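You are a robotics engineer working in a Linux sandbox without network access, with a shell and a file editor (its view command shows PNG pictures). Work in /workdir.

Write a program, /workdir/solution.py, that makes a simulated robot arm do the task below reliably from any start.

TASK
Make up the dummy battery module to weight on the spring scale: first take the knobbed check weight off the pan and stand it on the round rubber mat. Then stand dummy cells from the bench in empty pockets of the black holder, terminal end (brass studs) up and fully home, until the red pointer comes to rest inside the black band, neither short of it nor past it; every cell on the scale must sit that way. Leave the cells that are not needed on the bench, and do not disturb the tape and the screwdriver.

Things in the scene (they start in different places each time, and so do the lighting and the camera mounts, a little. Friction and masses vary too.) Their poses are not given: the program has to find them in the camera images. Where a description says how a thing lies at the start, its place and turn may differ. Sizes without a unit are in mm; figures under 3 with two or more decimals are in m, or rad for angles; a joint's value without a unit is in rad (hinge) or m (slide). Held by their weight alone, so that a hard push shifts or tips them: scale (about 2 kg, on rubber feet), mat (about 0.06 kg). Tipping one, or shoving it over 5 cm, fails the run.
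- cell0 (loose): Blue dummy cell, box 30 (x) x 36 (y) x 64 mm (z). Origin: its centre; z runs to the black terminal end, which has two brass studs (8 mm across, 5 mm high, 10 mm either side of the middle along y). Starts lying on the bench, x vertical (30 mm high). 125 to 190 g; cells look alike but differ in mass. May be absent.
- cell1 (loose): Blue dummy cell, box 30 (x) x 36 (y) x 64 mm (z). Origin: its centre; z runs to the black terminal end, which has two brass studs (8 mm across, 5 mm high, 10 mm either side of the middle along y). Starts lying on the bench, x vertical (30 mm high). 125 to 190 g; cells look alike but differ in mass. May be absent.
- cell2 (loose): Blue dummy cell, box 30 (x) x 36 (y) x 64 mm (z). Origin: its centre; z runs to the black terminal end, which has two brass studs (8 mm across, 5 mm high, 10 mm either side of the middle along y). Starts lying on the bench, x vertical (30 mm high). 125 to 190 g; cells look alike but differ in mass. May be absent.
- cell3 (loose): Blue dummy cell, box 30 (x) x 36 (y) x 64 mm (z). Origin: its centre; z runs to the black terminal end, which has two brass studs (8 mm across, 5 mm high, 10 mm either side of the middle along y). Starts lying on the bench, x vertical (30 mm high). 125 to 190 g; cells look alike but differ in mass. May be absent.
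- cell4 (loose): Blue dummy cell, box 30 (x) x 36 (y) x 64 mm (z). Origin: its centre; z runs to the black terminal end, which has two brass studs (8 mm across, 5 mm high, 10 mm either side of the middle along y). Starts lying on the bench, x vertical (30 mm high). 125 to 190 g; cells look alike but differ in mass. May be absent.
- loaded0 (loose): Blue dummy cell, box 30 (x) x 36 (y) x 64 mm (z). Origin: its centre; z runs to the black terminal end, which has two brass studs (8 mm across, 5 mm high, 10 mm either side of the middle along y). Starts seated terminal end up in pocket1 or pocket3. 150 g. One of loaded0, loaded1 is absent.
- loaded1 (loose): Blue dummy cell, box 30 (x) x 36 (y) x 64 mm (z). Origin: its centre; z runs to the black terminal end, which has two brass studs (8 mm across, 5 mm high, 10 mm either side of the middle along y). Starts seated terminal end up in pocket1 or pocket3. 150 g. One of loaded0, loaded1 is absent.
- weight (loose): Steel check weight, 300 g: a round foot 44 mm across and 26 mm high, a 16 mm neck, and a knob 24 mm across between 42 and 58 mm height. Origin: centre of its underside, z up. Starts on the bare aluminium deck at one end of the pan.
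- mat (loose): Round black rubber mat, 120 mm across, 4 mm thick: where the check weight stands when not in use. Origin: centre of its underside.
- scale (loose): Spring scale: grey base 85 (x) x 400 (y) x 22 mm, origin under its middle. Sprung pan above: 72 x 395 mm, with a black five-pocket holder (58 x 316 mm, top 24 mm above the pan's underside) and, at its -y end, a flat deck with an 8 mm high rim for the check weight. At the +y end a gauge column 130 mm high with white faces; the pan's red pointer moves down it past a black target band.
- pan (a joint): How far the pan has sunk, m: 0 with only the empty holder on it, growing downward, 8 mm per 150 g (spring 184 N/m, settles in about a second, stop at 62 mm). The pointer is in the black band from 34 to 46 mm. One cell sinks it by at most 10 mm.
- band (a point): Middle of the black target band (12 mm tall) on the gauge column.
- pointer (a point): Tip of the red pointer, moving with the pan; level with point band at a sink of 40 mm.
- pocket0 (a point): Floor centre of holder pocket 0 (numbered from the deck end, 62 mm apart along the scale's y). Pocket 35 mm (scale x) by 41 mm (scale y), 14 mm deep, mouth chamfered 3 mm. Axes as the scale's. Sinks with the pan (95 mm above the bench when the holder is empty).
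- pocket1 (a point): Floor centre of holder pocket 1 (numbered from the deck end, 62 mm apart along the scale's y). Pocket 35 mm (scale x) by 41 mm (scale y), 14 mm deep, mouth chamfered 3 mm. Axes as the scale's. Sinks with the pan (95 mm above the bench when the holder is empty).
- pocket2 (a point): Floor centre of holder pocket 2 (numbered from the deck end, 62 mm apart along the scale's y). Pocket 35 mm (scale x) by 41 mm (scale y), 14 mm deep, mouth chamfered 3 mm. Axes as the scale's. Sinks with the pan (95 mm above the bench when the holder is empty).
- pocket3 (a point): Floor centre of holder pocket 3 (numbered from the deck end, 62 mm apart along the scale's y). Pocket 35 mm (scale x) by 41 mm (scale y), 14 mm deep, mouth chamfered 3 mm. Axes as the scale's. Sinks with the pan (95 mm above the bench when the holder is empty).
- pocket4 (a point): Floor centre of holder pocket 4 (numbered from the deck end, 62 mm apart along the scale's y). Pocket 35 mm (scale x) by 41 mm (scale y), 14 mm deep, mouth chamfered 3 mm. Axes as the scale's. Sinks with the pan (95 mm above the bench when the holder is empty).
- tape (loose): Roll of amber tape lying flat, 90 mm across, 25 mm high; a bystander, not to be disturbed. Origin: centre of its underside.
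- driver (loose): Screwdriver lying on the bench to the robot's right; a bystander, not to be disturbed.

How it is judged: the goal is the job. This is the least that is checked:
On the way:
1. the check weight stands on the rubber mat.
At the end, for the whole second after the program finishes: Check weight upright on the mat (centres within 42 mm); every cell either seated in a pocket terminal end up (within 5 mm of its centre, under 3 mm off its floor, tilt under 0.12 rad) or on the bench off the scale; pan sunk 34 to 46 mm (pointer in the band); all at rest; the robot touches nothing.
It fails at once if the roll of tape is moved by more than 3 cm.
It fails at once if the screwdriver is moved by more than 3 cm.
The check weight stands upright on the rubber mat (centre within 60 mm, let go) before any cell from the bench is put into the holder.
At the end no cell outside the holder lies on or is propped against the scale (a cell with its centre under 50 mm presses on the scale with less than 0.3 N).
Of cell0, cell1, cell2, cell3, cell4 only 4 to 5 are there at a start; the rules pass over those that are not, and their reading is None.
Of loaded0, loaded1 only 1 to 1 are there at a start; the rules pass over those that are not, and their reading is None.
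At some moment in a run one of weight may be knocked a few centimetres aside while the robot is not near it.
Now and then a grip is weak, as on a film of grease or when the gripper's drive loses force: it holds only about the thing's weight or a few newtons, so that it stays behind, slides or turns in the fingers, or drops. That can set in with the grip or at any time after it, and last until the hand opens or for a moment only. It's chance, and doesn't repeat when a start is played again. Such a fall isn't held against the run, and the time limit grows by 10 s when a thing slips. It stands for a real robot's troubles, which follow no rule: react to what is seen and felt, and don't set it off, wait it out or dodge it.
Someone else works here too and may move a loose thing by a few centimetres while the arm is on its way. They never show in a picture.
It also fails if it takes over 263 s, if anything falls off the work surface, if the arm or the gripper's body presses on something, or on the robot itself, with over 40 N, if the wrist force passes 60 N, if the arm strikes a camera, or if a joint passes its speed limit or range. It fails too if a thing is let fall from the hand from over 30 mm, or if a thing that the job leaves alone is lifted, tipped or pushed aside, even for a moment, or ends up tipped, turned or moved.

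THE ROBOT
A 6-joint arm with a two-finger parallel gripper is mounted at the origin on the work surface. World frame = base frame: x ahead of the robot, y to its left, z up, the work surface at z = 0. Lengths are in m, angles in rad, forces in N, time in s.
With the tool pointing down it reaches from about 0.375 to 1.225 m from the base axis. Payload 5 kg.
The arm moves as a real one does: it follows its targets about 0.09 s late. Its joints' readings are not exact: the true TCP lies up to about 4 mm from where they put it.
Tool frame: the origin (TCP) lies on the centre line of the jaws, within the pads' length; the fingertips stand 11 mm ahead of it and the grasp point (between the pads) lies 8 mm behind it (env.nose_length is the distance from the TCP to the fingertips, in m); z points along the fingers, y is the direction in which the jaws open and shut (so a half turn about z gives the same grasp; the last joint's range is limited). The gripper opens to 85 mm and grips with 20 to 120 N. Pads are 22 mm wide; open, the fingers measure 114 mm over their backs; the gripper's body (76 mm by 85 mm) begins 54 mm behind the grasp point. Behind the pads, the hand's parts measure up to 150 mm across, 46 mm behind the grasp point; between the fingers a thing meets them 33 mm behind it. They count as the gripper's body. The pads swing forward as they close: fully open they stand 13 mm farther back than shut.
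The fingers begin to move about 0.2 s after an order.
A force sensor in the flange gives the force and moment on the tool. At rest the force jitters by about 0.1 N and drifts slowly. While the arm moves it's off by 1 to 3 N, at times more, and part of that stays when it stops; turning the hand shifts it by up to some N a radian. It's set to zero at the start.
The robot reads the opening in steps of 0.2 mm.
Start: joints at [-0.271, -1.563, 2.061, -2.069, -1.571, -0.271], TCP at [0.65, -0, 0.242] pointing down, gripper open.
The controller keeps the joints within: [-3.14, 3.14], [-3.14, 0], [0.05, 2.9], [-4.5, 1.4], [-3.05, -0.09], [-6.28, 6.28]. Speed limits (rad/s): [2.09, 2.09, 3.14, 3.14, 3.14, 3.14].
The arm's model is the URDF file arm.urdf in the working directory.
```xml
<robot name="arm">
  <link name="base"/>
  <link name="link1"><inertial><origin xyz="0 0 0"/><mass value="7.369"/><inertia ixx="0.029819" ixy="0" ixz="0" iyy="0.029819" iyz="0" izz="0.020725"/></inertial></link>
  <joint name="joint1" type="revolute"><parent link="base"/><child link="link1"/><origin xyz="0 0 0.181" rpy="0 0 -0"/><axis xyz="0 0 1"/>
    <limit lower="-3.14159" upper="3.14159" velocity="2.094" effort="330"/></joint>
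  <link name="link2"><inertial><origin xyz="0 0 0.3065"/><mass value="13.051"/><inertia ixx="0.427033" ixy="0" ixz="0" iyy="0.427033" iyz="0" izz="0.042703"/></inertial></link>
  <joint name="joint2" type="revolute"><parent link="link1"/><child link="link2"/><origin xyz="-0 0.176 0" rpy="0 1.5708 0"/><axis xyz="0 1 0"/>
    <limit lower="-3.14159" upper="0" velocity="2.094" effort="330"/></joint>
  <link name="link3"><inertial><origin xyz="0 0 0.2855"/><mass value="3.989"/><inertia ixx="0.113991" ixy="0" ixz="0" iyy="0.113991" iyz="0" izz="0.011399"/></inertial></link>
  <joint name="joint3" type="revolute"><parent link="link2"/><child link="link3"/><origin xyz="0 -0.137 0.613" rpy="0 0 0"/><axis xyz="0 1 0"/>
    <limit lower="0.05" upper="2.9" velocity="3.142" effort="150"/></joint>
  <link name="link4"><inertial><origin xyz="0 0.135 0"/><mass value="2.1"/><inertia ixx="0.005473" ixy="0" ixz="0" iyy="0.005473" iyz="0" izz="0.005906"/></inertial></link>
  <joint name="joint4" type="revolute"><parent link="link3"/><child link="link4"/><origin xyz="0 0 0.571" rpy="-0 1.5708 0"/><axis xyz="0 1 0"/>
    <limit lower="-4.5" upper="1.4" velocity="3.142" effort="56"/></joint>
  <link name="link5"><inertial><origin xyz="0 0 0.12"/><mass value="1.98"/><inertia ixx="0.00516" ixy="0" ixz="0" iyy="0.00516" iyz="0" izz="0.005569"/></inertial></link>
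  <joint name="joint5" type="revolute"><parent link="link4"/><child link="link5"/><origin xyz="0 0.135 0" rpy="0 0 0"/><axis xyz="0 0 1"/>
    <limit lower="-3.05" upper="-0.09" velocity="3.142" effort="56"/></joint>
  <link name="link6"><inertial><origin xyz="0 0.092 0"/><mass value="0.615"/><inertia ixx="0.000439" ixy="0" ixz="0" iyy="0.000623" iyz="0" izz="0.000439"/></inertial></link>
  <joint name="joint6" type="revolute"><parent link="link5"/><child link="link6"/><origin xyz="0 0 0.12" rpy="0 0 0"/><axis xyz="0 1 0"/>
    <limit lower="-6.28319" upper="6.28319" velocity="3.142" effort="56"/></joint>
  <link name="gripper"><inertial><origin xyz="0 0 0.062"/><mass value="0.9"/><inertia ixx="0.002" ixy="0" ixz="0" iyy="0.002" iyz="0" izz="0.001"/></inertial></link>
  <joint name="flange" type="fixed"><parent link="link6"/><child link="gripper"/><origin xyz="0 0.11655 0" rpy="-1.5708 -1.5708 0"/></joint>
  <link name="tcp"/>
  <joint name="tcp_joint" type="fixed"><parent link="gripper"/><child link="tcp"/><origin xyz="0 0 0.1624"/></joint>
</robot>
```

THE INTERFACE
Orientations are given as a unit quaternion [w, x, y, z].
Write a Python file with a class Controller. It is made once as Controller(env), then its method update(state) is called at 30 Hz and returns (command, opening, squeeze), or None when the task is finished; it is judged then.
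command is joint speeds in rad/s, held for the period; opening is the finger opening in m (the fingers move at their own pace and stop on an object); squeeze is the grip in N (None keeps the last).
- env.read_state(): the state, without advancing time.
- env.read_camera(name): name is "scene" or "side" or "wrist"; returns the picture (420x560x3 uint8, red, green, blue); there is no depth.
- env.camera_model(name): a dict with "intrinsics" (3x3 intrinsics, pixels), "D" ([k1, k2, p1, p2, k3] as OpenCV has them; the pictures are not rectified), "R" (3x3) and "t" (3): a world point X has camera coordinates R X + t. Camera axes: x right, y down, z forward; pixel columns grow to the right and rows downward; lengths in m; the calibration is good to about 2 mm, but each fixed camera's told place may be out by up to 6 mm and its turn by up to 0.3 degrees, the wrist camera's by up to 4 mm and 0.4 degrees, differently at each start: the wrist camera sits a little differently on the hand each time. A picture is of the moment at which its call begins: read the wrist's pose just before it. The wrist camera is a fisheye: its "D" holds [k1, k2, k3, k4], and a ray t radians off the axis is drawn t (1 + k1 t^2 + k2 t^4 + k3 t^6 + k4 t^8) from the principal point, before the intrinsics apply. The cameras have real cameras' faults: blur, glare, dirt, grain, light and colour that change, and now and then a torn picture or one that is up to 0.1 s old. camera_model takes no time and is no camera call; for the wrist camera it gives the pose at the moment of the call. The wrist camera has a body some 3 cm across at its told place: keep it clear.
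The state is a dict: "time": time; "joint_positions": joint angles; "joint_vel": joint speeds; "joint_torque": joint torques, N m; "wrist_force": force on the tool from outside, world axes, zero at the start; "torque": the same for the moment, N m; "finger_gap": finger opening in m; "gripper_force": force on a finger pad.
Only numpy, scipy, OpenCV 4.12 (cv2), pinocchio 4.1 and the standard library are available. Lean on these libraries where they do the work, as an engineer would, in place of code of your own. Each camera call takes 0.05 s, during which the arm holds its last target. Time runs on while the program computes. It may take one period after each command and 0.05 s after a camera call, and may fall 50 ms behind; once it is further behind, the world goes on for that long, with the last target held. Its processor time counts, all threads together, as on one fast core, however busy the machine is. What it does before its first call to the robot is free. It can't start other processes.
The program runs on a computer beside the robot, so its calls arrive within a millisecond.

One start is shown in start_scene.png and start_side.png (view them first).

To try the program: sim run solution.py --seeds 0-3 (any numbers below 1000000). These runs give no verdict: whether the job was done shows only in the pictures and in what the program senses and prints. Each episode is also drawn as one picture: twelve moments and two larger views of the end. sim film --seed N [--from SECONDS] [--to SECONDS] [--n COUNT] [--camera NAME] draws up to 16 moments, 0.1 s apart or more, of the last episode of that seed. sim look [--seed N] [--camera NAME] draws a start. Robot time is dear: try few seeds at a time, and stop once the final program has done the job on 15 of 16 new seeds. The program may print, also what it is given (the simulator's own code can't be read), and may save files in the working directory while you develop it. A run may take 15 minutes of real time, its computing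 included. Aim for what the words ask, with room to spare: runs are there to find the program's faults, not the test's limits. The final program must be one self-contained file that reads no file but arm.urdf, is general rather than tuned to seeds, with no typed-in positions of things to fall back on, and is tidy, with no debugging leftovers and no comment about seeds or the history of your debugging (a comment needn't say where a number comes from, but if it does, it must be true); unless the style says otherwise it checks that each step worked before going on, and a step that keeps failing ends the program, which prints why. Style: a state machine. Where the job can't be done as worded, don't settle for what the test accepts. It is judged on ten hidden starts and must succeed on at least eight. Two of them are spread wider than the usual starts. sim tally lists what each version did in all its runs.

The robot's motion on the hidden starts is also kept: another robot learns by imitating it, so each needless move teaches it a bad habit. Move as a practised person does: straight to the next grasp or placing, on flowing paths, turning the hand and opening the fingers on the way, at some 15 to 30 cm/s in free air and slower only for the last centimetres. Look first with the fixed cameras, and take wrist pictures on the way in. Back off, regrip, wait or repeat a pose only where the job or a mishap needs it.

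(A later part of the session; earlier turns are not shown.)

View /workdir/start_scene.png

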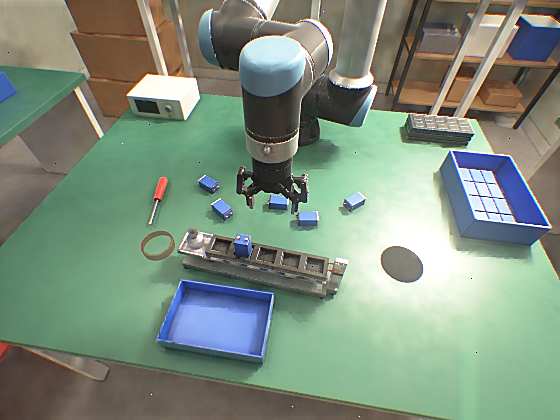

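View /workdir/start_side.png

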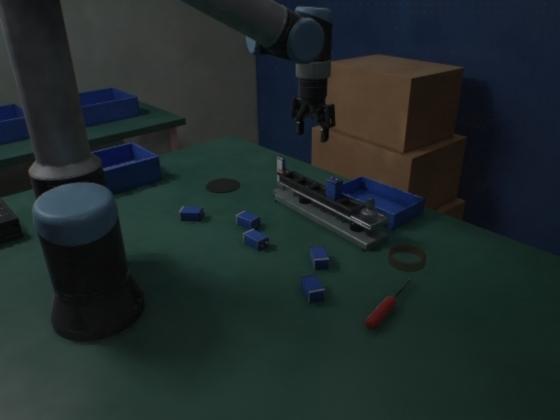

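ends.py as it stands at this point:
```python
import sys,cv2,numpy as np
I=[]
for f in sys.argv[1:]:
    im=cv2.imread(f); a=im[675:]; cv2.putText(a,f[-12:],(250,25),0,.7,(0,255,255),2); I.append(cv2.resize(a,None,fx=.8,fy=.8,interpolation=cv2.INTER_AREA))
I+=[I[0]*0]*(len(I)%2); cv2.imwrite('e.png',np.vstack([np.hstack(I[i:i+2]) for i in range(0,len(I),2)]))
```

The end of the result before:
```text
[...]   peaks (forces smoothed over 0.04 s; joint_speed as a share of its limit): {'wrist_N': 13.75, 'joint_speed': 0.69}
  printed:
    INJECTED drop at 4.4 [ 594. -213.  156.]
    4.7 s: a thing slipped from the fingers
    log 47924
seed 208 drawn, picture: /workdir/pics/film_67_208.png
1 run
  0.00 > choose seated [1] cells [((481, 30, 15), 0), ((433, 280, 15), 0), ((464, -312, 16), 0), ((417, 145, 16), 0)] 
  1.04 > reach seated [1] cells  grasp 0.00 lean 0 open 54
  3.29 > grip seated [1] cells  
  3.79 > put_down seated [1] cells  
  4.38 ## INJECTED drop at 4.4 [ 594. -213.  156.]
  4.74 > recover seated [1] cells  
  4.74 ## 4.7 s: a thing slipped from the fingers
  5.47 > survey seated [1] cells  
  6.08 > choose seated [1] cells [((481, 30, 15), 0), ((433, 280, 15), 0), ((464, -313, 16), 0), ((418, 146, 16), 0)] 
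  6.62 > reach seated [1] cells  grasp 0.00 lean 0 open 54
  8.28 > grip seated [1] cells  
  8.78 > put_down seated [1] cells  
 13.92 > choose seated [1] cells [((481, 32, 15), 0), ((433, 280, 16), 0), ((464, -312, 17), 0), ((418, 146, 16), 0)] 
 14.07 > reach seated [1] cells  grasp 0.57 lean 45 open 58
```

```bash
cd /workdir && md5sum solution.py && sim run solution.py --seeds 300-303 | tee o.txt && python3 ends.py $(grep -o '/workdir/pics/[^ ]*' o.txt)
```

View /workdir/e.png

```text
0bf9bf9a2e33b42b180a4fc6401b69d5  solution.py
seed 300: ran (46.09 s, 1.34 s of it while the program computed)
  peaks (forces smoothed over 0.04 s; joint_speed as a share of its limit): {'wrist_N': 8.01, 'joint_speed': 0.68}; upsets: ['mat was moved 15 mm at 6.2 s']
  printed:
    20.7 s: a thing slipped from the fingers
    Done: 5 cells seated, pointer at 37.2 mm.
seed 301: ran (42.62 s, 1.33 s of it while the program computed)
  peaks (forces smoothed over 0.04 s; joint_speed as a share of its limit): {'wrist_N': 9.36, 'joint_speed': 0.69}; upsets: ['mat was moved 23 mm at 5.9 s']
  printed:
    Done: 5 cells seated, pointer at 44.0 mm.
seed 302: ran (41.49 s, 1.11 s of it while the program computed)
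  peaks (forces smoothed over 0.04 s; joint_speed as a share of its limit): {'wrist_N': 12.08, 'joint_speed': 0.69}; upsets: ['mat was moved 35 mm at 5.9 s']
  printed:
    Done: 5 cells seated, pointer at 40.8 mm.
seed 303: ran (41.4 s, 1.08 s of it while the program computed)
  peaks (forces smoothed over 0.04 s; joint_speed as a share of its limit): {'wrist_N': 11.74, 'joint_speed': 0.66}
  printed:
    Done: 5 cells seated, pointer at 37.7 mm.
seed 300 drawn, picture: /workdir/pics/film_71_300.png
seed 301 drawn, picture: /workdir/pics/film_71_301.png
seed 302 drawn, picture: /workdir/pics/film_71_302.png
seed 303 drawn, picture: /workdir/pics/film_71_303.png
4 run
```

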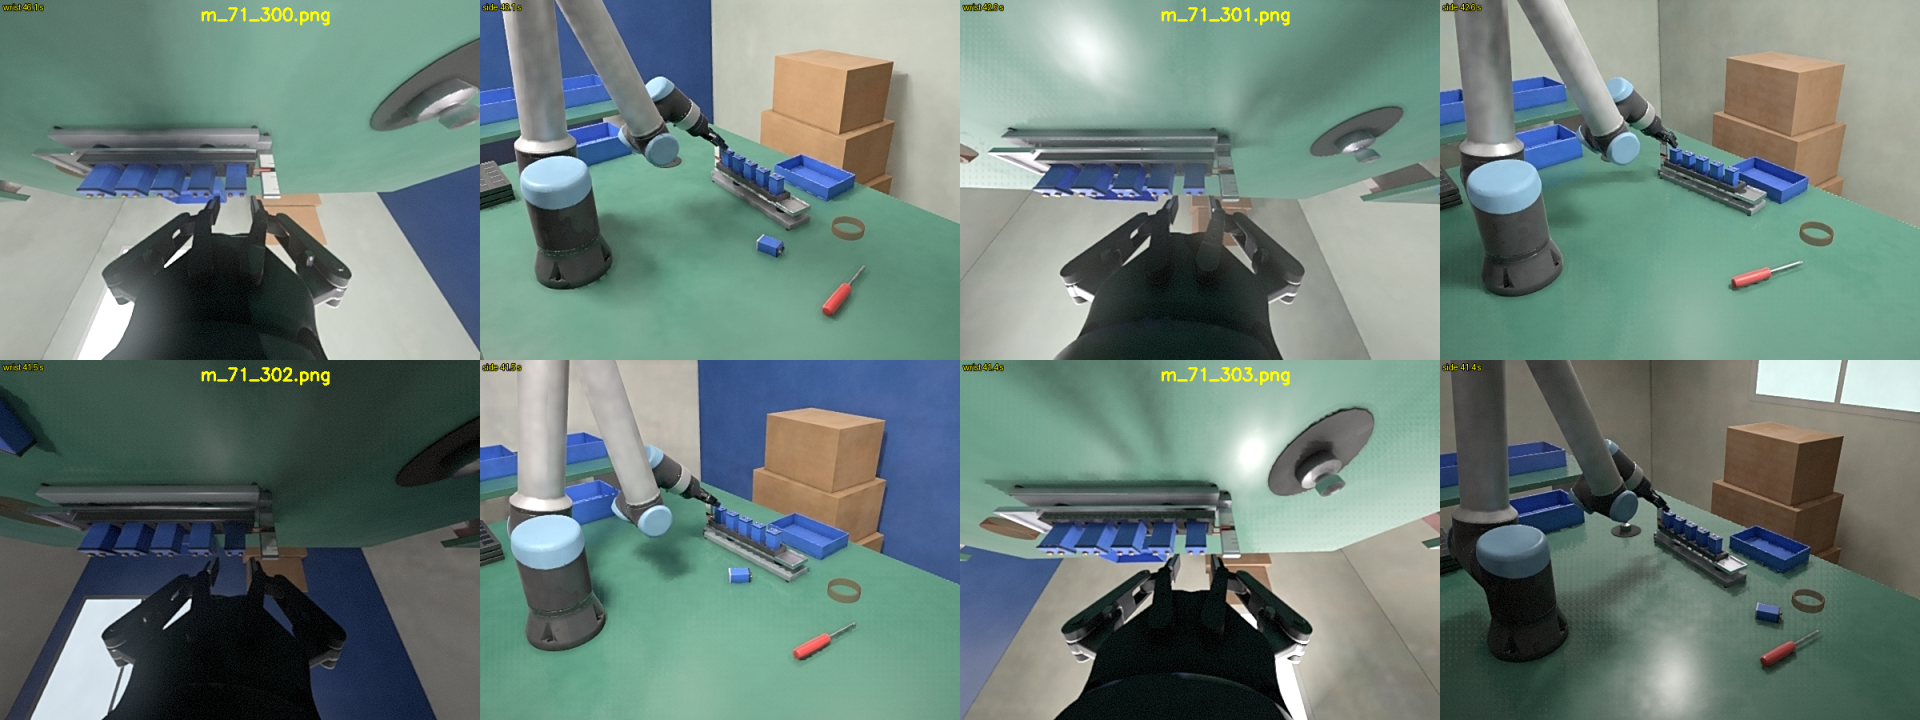

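```bash
cd /workdir && cat > ends2.py <<'E'
import sys,cv2,numpy as np
I=[]
for f in sys.argv[1:]:
    im=cv2.imread(f); r=lambda a:cv2.resize(a,(480,360),interpolation=cv2.INTER_CUBIC)
    row=np.hstack([r(im[40:205,40:260]),r(im[490:655,940:1160]),r(im[675:,:600]),r(im[675:,600:])]); cv2.putText(row,f[-7:-4],(10,345),0,.9,(0,255,255),2); I.append(row)
cv2.imwrite('e.png',np.vstack(I))
E
sim run solution.py --seeds 304-307 | tee o.txt && python3 ends2.py pics/film_71_302.png $(grep -o '/workdir/pics/[^ ]*' o.txt)
```

View /workdir/e.png

```text
seed 304: ran (45.85 s, 1.4 s of it while the program computed)
  peaks (forces smoothed over 0.04 s; joint_speed as a share of its limit): {'wrist_N': 8.77, 'joint_speed': 0.66}
  printed:
    17.2 s: a cell was not seen to stay home
    26.0 s: a cell was not seen to stay home
    Done: 5 cells seated, pointer at 39.9 mm.
seed 305: ran (43.63 s, 1.13 s of it while the program computed)
  peaks (forces smoothed over 0.04 s; joint_speed as a share of its limit): {'wrist_N': 10.44, 'joint_speed': 0.69}; upsets: ['mat was moved 32 mm at 5.7 s', 'weight knocked at 14.7 s']
  printed:
    38.4 s: the cell did not go into its pocket
    Done: 5 cells seated, pointer at 41.8 mm.
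seed 306: ran (44.68 s, 1.34 s of it while the program computed)
  peaks (forces smoothed over 0.04 s; joint_speed as a share of its limit): {'wrist_N': 11.17, 'joint_speed': 0.56}; upsets: ['mat was moved 31 mm at 6.1 s']
  printed:
    Done: 5 cells seated, pointer at 44.4 mm.
seed 307: ran (41.97 s, 1.02 s of it while the program computed)
  peaks (forces smoothed over 0.04 s; joint_speed as a share of its limit): {'wrist_N': 7.38, 'joint_speed': 0.69}
  printed:
    Done: 5 cells seated, pointer at 40.1 mm.
seed 304 drawn, picture: /workdir/pics/film_75_304.png
seed 305 drawn, picture: /workdir/pics/film_75_305.png
seed 306 drawn, picture: /workdir/pics/film_75_306.png
seed 307 drawn, picture: /workdir/pics/film_75_307.png
4 run
```

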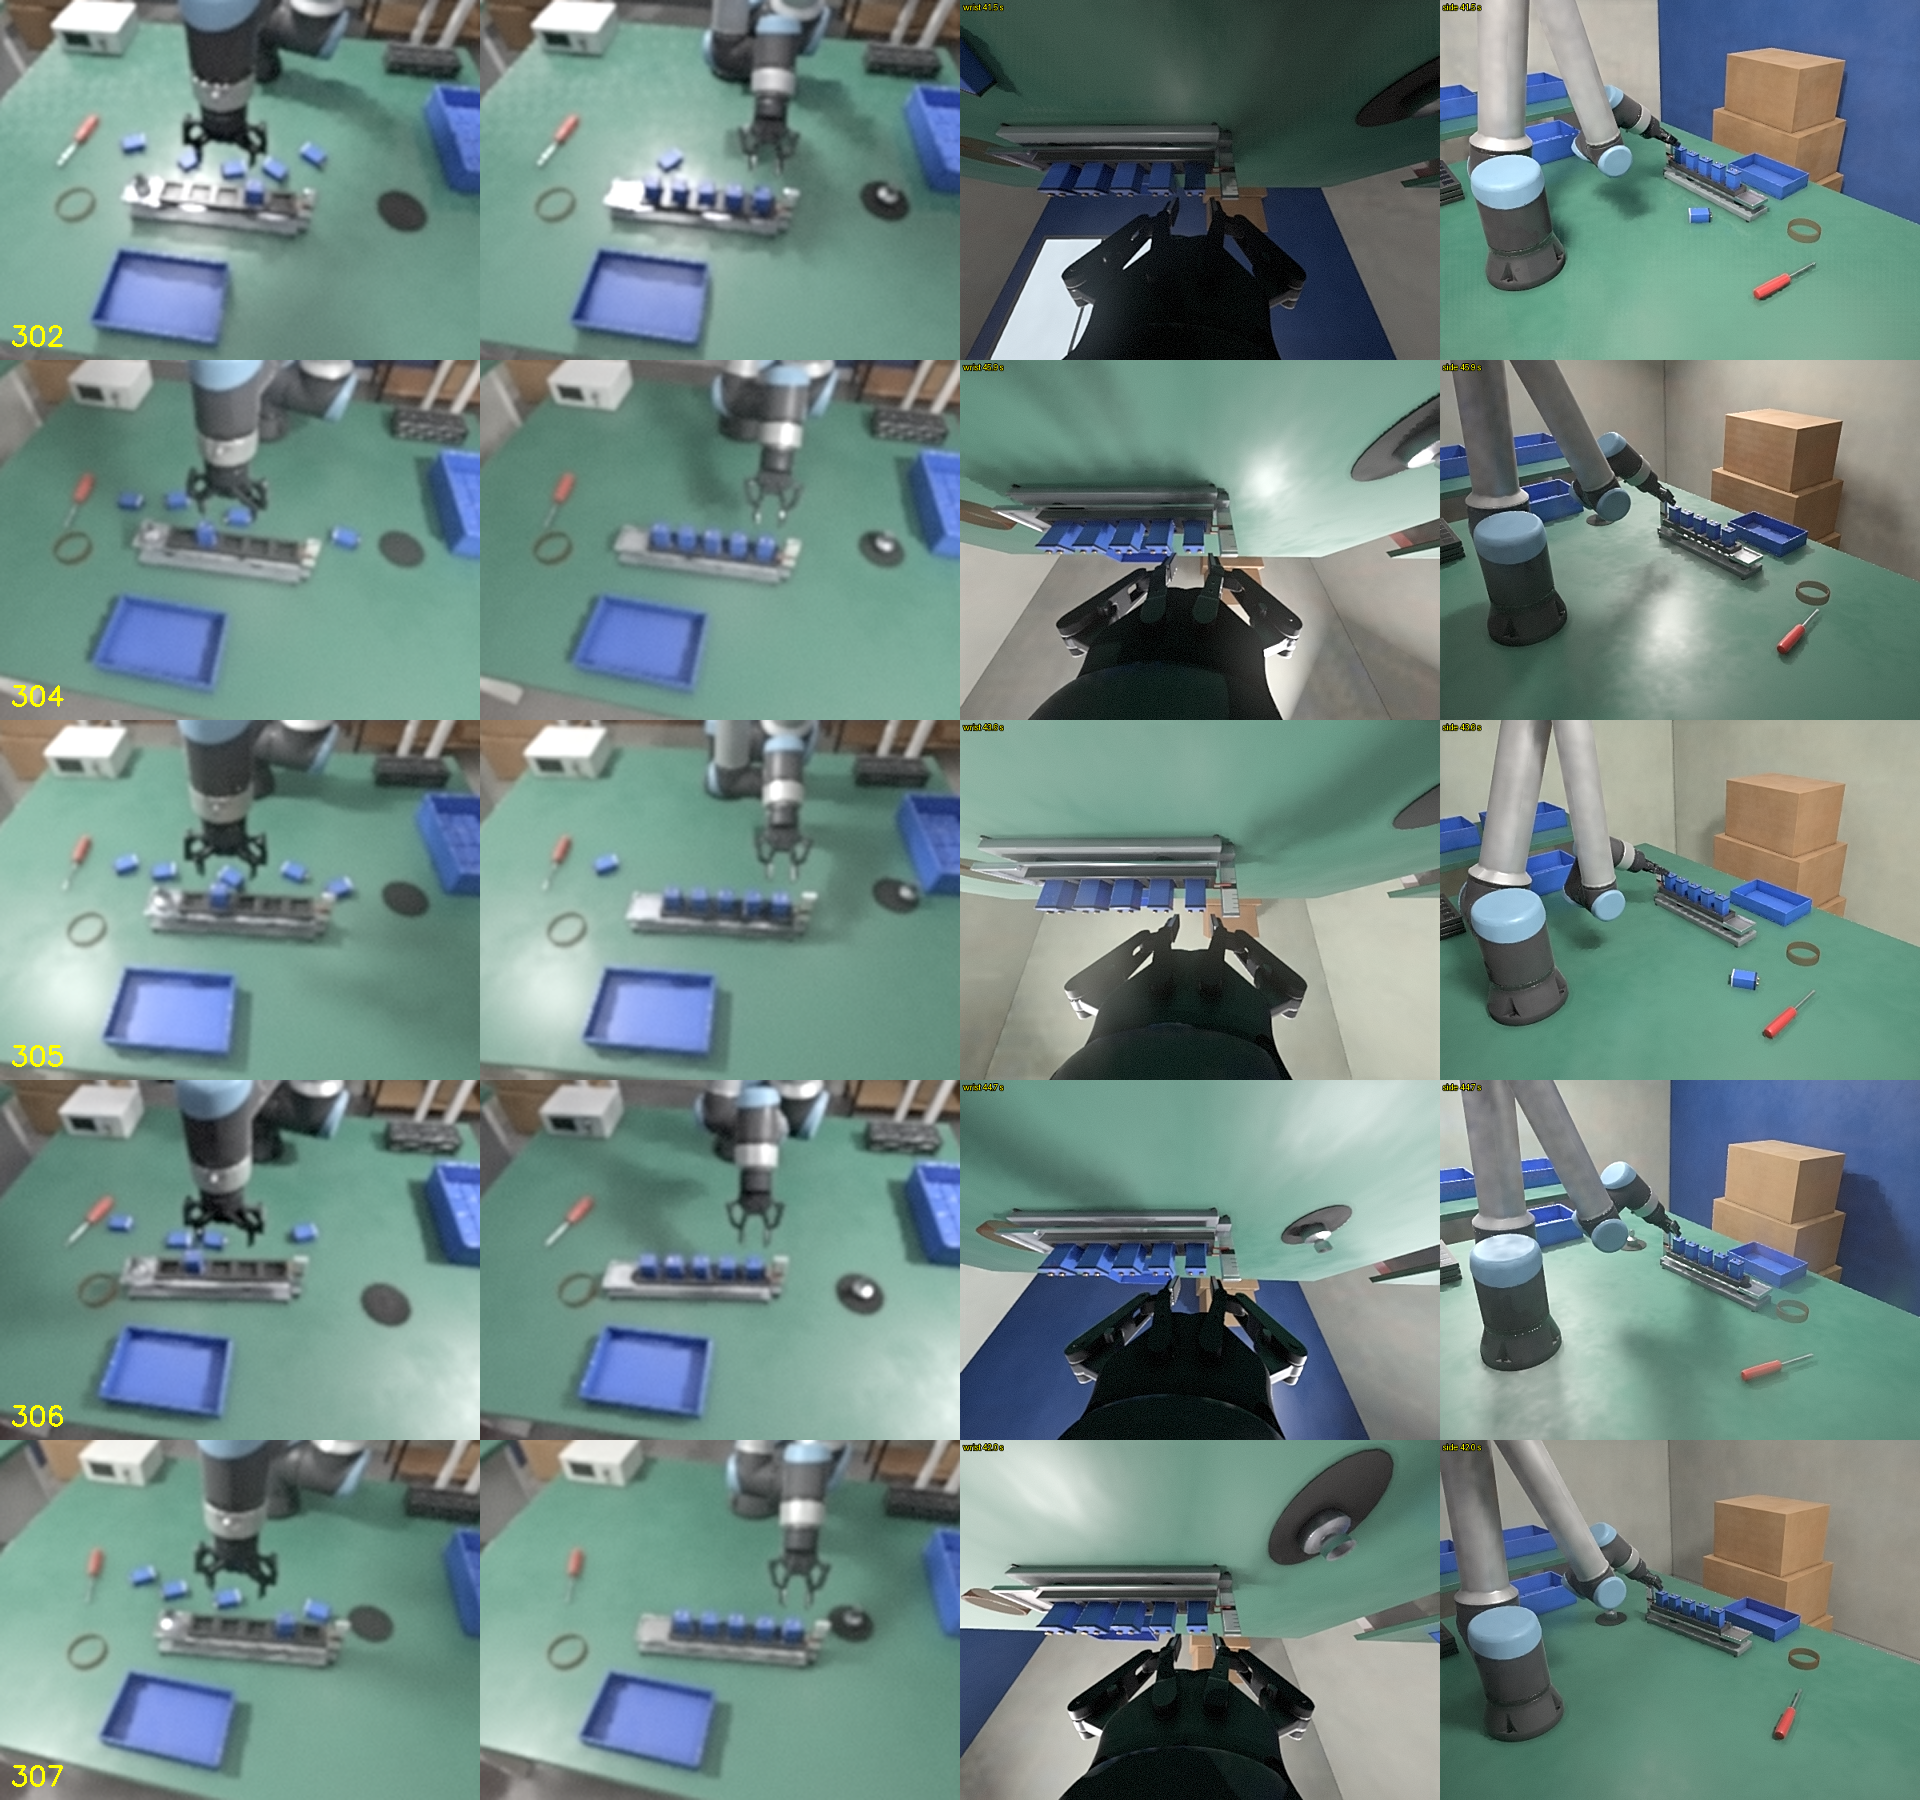

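```bash
cd /workdir && sim run solution.py --seeds 308-311 | tee o.txt && python3 ends2.py $(grep -o '/workdir/pics/[^ ]*' o.txt)
```

View /workdir/e.png

```text
seed 308: ran (47.74 s, 1.16 s of it while the program computed)
  peaks (forces smoothed over 0.04 s; joint_speed as a share of its limit): {'wrist_N': 8.28, 'joint_speed': 0.69}; upsets: ['mat was moved 21 mm at 5.2 s', 'weight knocked at 13.4 s']
  printed:
    40.3 s: the weight had been knocked aside
    Done: 5 cells seated, pointer at 37.5 mm.
seed 309: ran (51.28 s, 1.55 s of it while the program computed)
  peaks (forces smoothed over 0.04 s; joint_speed as a share of its limit): {'wrist_N': 12.87, 'joint_speed': 0.68}; upsets: ['weight knocked at 16.5 s']
  printed:
    20.4 s: a thing slipped from the fingers
    24.7 s: a thing slipped from the fingers
    Done: 5 cells seated, pointer at 41.6 mm.
seed 310: ran (42.25 s, 1.07 s of it while the program computed)
  peaks (forces smoothed over 0.04 s; joint_speed as a share of its limit): {'wrist_N': 9.59, 'joint_speed': 0.64}
  printed:
    Done: 5 cells seated, pointer at 41.3 mm.
seed 311: ran (54.88 s, 1.2 s of it while the program computed)
  peaks (forces smoothed over 0.04 s; joint_speed as a share of its limit): {'wrist_N': 12.86, 'joint_speed': 0.68}; upsets: ['weight knocked at 44.4 s']
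  printed:
    38.4 s: a cell had to be put down on the bench
    46.4 s: the weight had been knocked aside
    Done: 5 cells seated, pointer at 40.0 mm.
seed 308 drawn, picture: /workdir/pics/film_79_308.png
seed 309 drawn, picture: /workdir/pics/film_79_309.png
seed 310 drawn, picture: /workdir/pics/film_79_310.png
seed 311 drawn, picture: /workdir/pics/film_79_311.png
4 run
```

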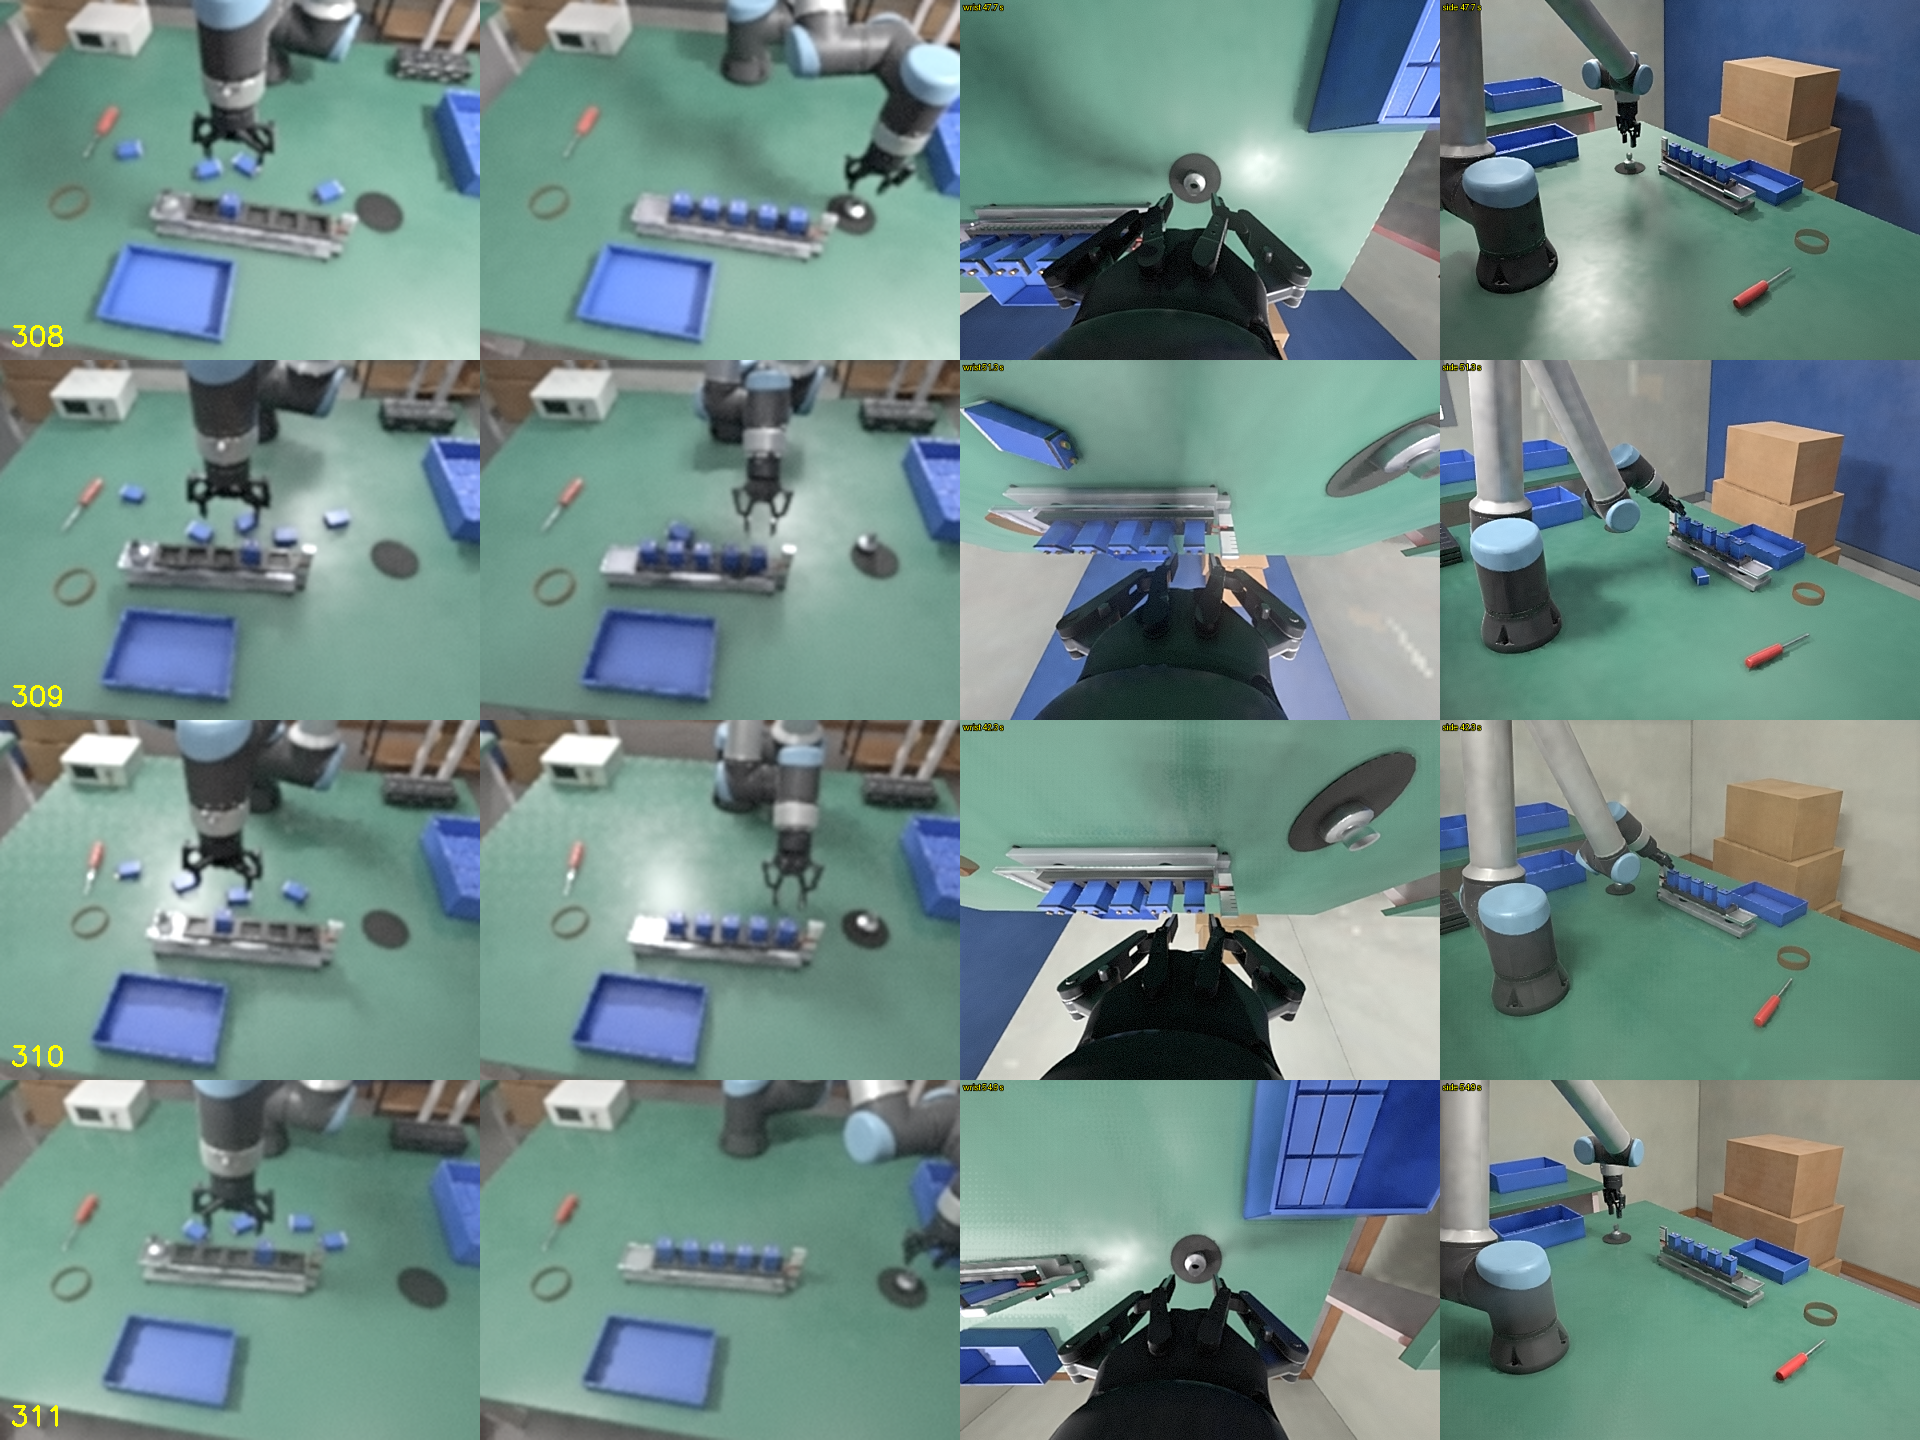

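```bash
cd /workdir && sim film --seed 309 --from 19.4 --to 25.4 --n 16 --camera side; sim film --seed 309 --from 50.5 --n 1 --camera scene; sim run solution.py --seeds 312-315 | tee o.txt && python3 ends2.py $(grep -o '/workdir/pics/[^ ]*' o.txt); ls -t pics/part_* | head -2
```

View /workdir/e.png

```text
picture: /workdir/pics/part_6_309.png
picture: /workdir/pics/part_7_309.png
seed 312: ran (43.08 s, 1.62 s of it while the program computed)
  peaks (forces smoothed over 0.04 s; joint_speed as a share of its limit): {'wrist_N': 11.64, 'joint_speed': 0.69}; upsets: ['mat was moved 31 mm at 6.6 s', 'weight knocked at 13.0 s']
  printed:
    Done: 5 cells seated, pointer at 41.0 mm.
seed 313: ran (41.38 s, 0.98 s of it while the program computed)
  peaks (forces smoothed over 0.04 s; joint_speed as a share of its limit): {'wrist_N': 12.49, 'joint_speed': 0.69}; upsets: ['mat was moved 16 mm at 6.0 s', 'weight knocked at 27.0 s']
  printed:
    Done: 5 cells seated, pointer at 40.5 mm.
seed 314: ran (41.6 s, 1.0 s of it while the program computed)
  peaks (forces smoothed over 0.04 s; joint_speed as a share of its limit): {'wrist_N': 10.02, 'joint_speed': 0.63}; upsets: ['mat was moved 18 mm at 6.1 s', 'weight knocked at 30.8 s']
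  printed:
    Done: 5 cells seated, pointer at 42.5 mm.
seed 315: ran (42.22 s, 1.35 s of it while the program computed)
  peaks (forces smoothed over 0.04 s; joint_speed as a share of its limit): {'wrist_N': 7.5, 'joint_speed': 0.58}; upsets: ['weight knocked at 10.0 s']
  printed:
    33.5 s: the weight had been knocked aside
    Done: 4 cells seated, pointer at 35.4 mm.
seed 312 drawn, picture: /workdir/pics/film_83_312.png
seed 313 drawn, picture: /workdir/pics/film_83_313.png
seed 314 drawn, picture: /workdir/pics/film_83_314.png
seed 315 drawn, picture: /workdir/pics/film_83_315.png
4 run
pics/part_7_309.png
pics/part_6_309.png
```

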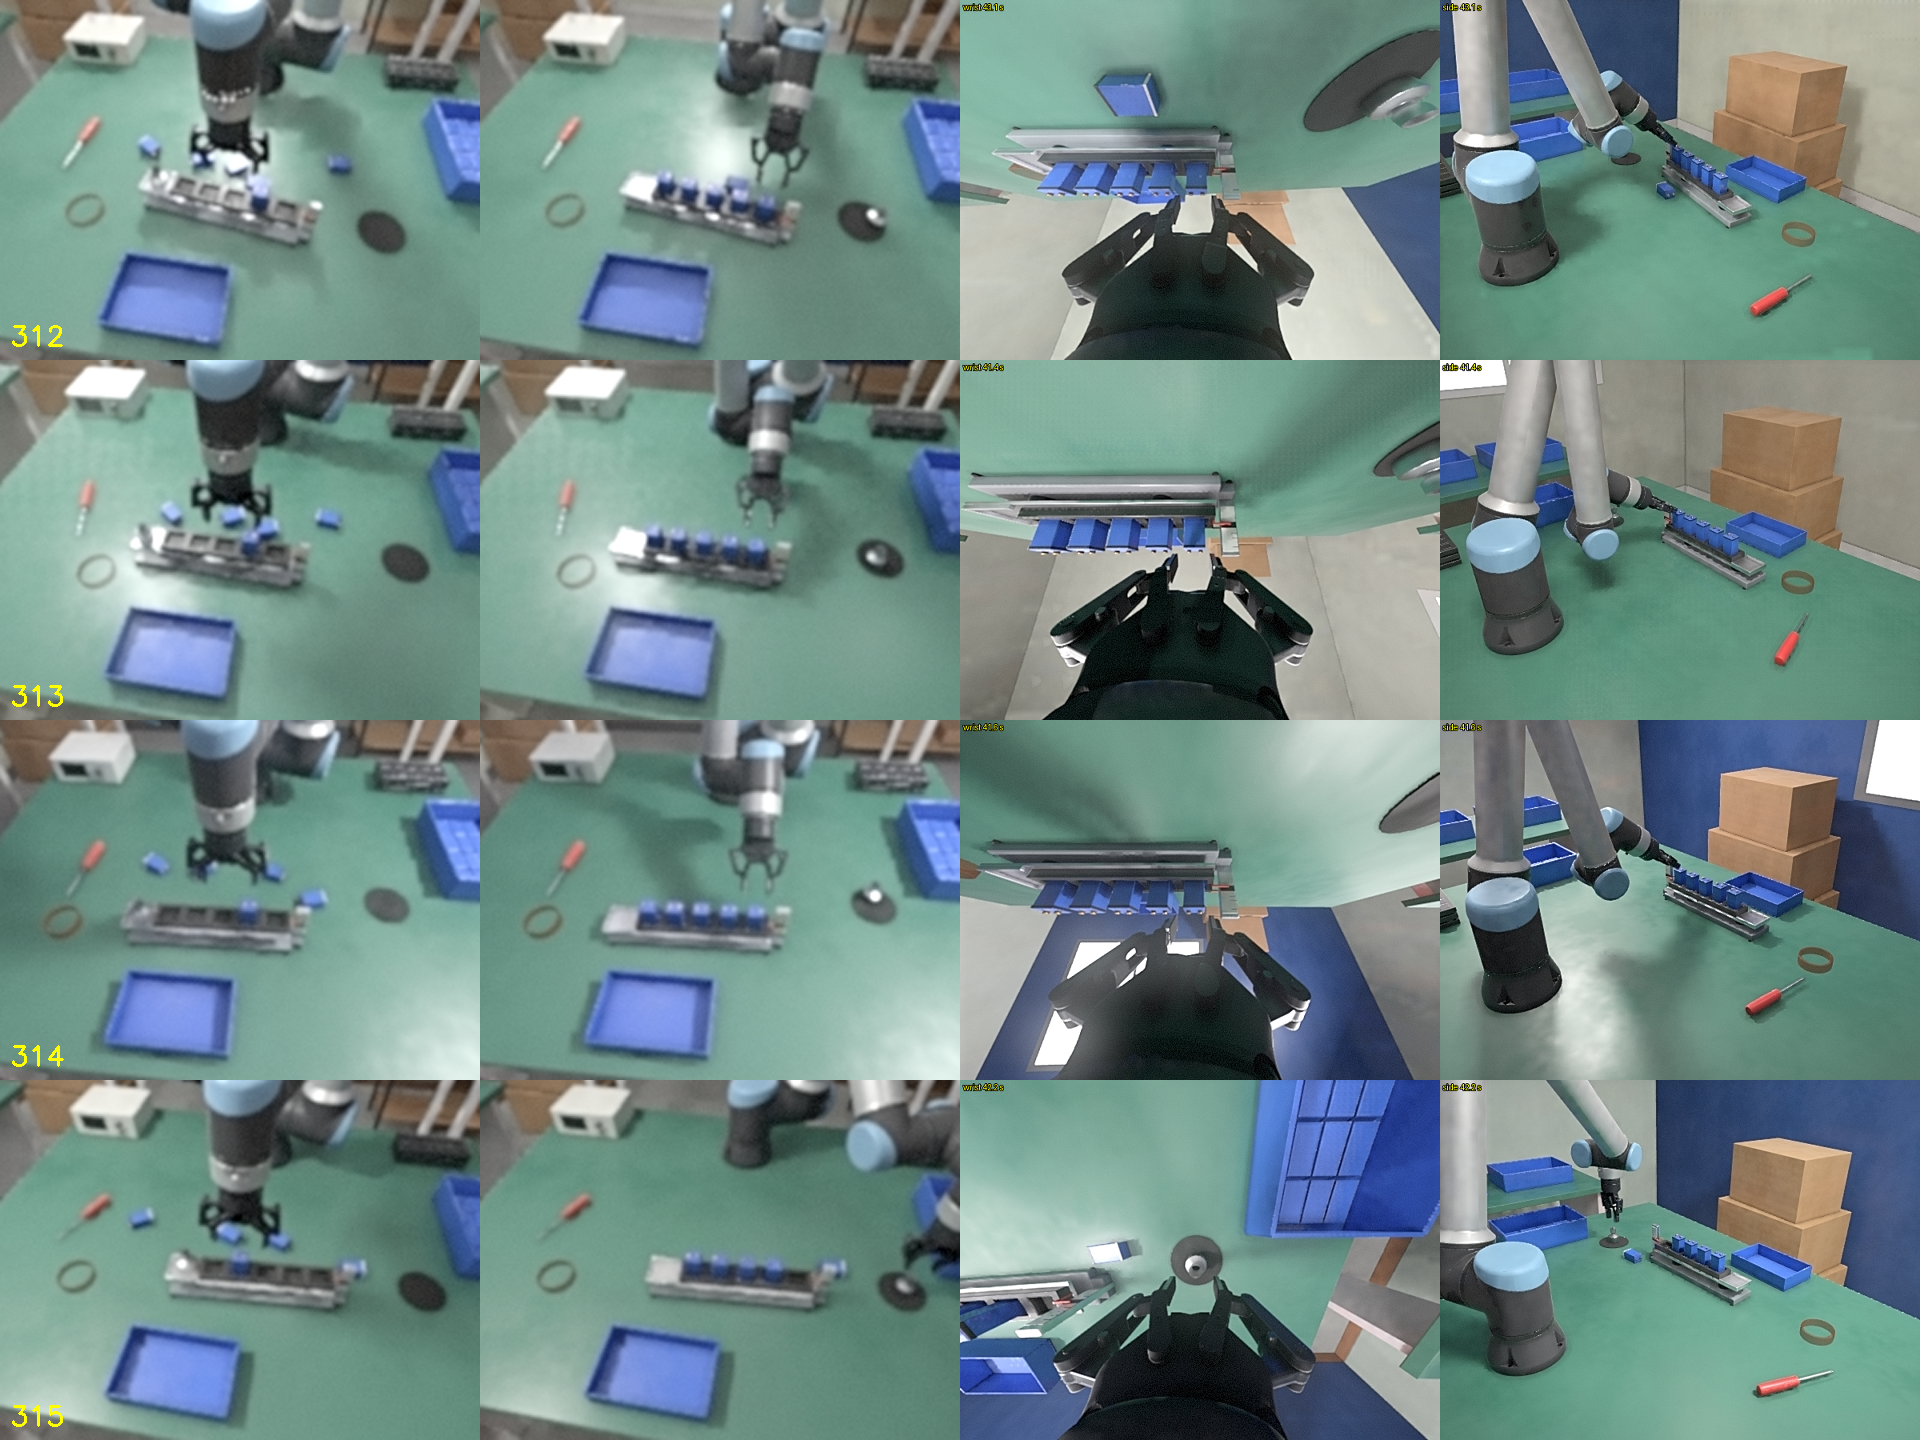

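View /workdir/pics/part_6_309.png

```bash
cd /workdir && P=$(sim film --seed 315 --from 33.0 --n 1 --camera wrist | grep -o '/workdir.*png'); python3 -c "
import cv2
a=cv2.imread('$P'); cv2.imwrite('z.png',cv2.resize(a[160:270,310:430],None,fx=8,fy=8,interpolation=cv2.INTER_CUBIC))"; sim tally; md5sum solution.py; sed -n 1,30p solution.py; grep -n -i -E "seed|debug|open\(|pickle|print\(" solution.py; python3 -m pyflakes solution.py
```

View /workdir/z.png

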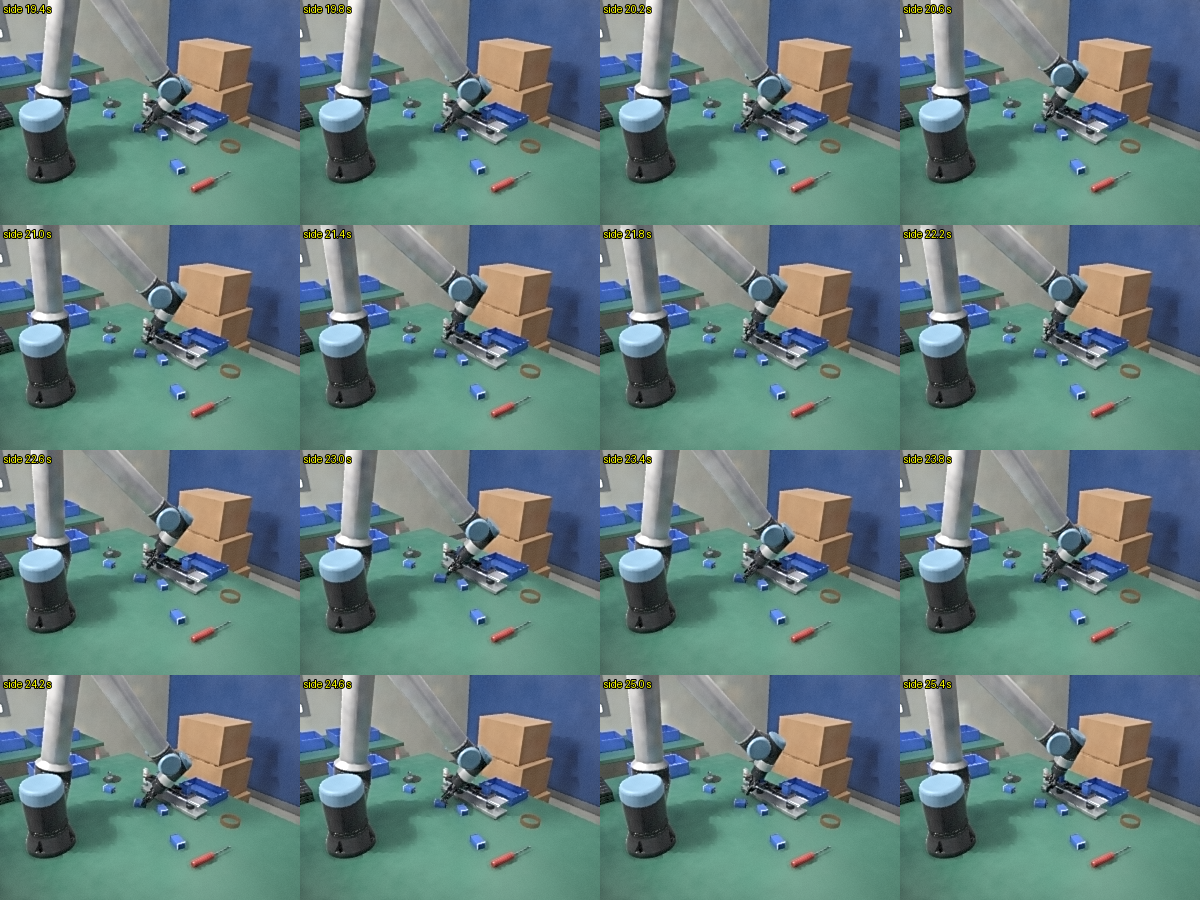

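```text
versions 1-9: 24 runs
version 10, drop.py: 3 runs, on seeds 0,4,8; peak wrist force 11 N, highest fall 86 mm, largest shift of a thing to be left alone 0 mm
version 11, dev.py: 4 runs, on seeds 10-13; peak wrist force 14 N, highest fall 0 mm, largest shift of a thing to be left alone 0 mm
version 12, dev.py: 4 runs, on seeds 14-17; peak wrist force 13 N, highest fall 1 mm, largest shift of a thing to be left alone 0 mm
version 13, dev.py: 5 runs, on seeds 18-22; peak wrist force 12 N, highest fall 0 mm, largest shift of a thing to be left alone 0 mm
version 14, move.py: 3 runs, on seeds 19-20,22; peak wrist force 12 N, highest fall 0 mm, largest shift of a thing to be left alone 0 mm
version 15, solution.py: 8 runs, on seeds 100-107; peak wrist force 18 N, highest fall 0 mm, largest shift of a thing to be left alone 0 mm
version 16, short.py: 1 runs, on seeds 105; peak wrist force 12 N, highest fall 0 mm, largest shift of a thing to be left alone 0 mm
version 17, solution.py: 12 runs, on seeds 200-211; peak wrist force 16 N, highest fall 0 mm, largest shift of a thing to be left alone 0 mm
version 18, short.py: 1 runs, on seeds 208; peak wrist force 0 N, highest fall 0 mm, largest shift of a thing to be left alone 0 mm
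version 19, inj.py: 1 runs, on seeds 208; peak wrist force 18 N, highest fall 0 mm, largest shift of a thing to be left alone 0 mm
version 20, inj.py: 1 runs, on seeds 208; peak wrist force 14 N, highest fall 0 mm, largest shift of a thing to be left alone 0 mm
version 21, solution.py as it stands: 16 runs, on seeds 300-315; peak wrist force 13 N, highest fall 0 mm, largest shift of a thing to be left alone 0 mm
0bf9bf9a2e33b42b180a4fc6401b69d5  solution.py
"""Makes up the dummy battery module to weight on the spring scale.

The check weight goes to the mat, then cells are stood in the holder until the pointer is in
the band.  Things are found with the fixed cameras and fixed more exactly by fitting their
edges in wrist pictures.  A lying cell is gripped with the hand leaning over its terminal end,
so that one turn of the hand stands it up over its pocket.

Sections: geometry, shapes, vision, arm, planning, and the state machine (class Controller).
"""
import itertools
from collections import Counter, deque
from dataclasses import dataclass, replace
from functools import lru_cache
from typing import NamedTuple

import cv2
import numpy as np
import pinocchio as pin
from scipy import ndimage

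cv2.setNumThreads(1)

MM = 1e-3
DEG = np.pi / 180
DT = 1 / 30
EX, EY, EZ = np.eye(3)


# ------------------------------------------------------------------------------- geometry

1470:            print(f"Stopped: {reason}.")
1477:        print(f"{self.state['time']:.1f} s: {what}")
1961:        print(f"Done: {len(world.seated)} cells seated, pointer at {world.scale.sink / MM:.1f} mm.")
```

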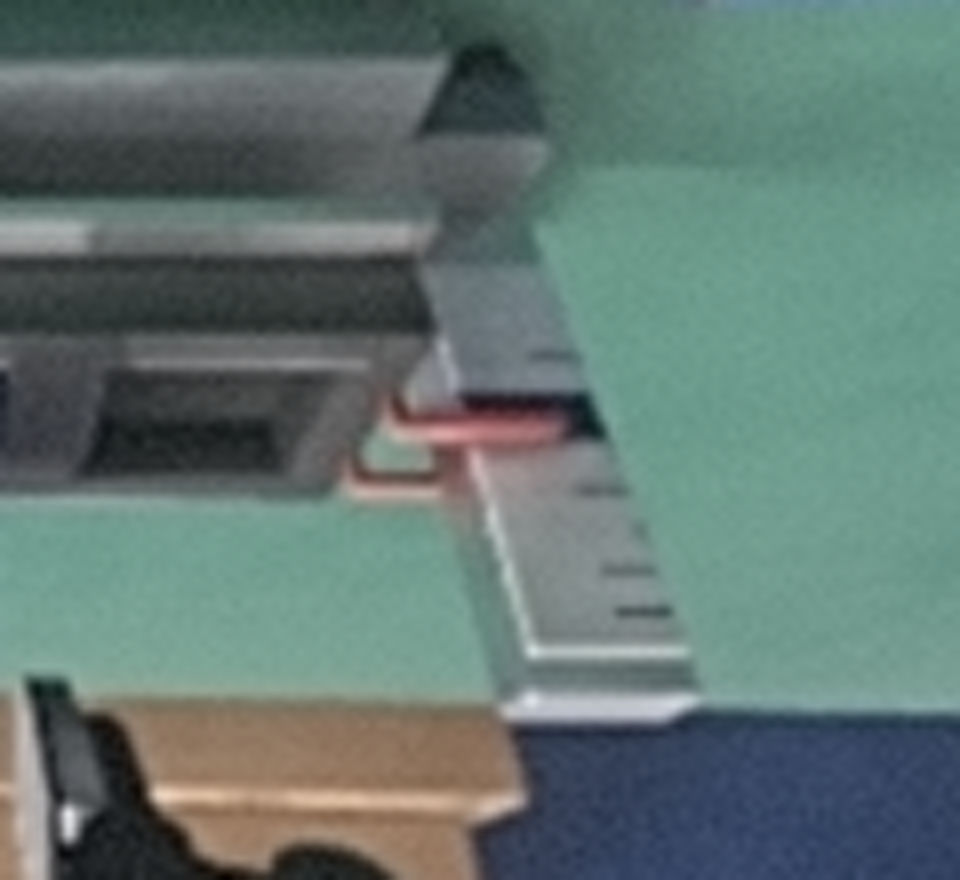

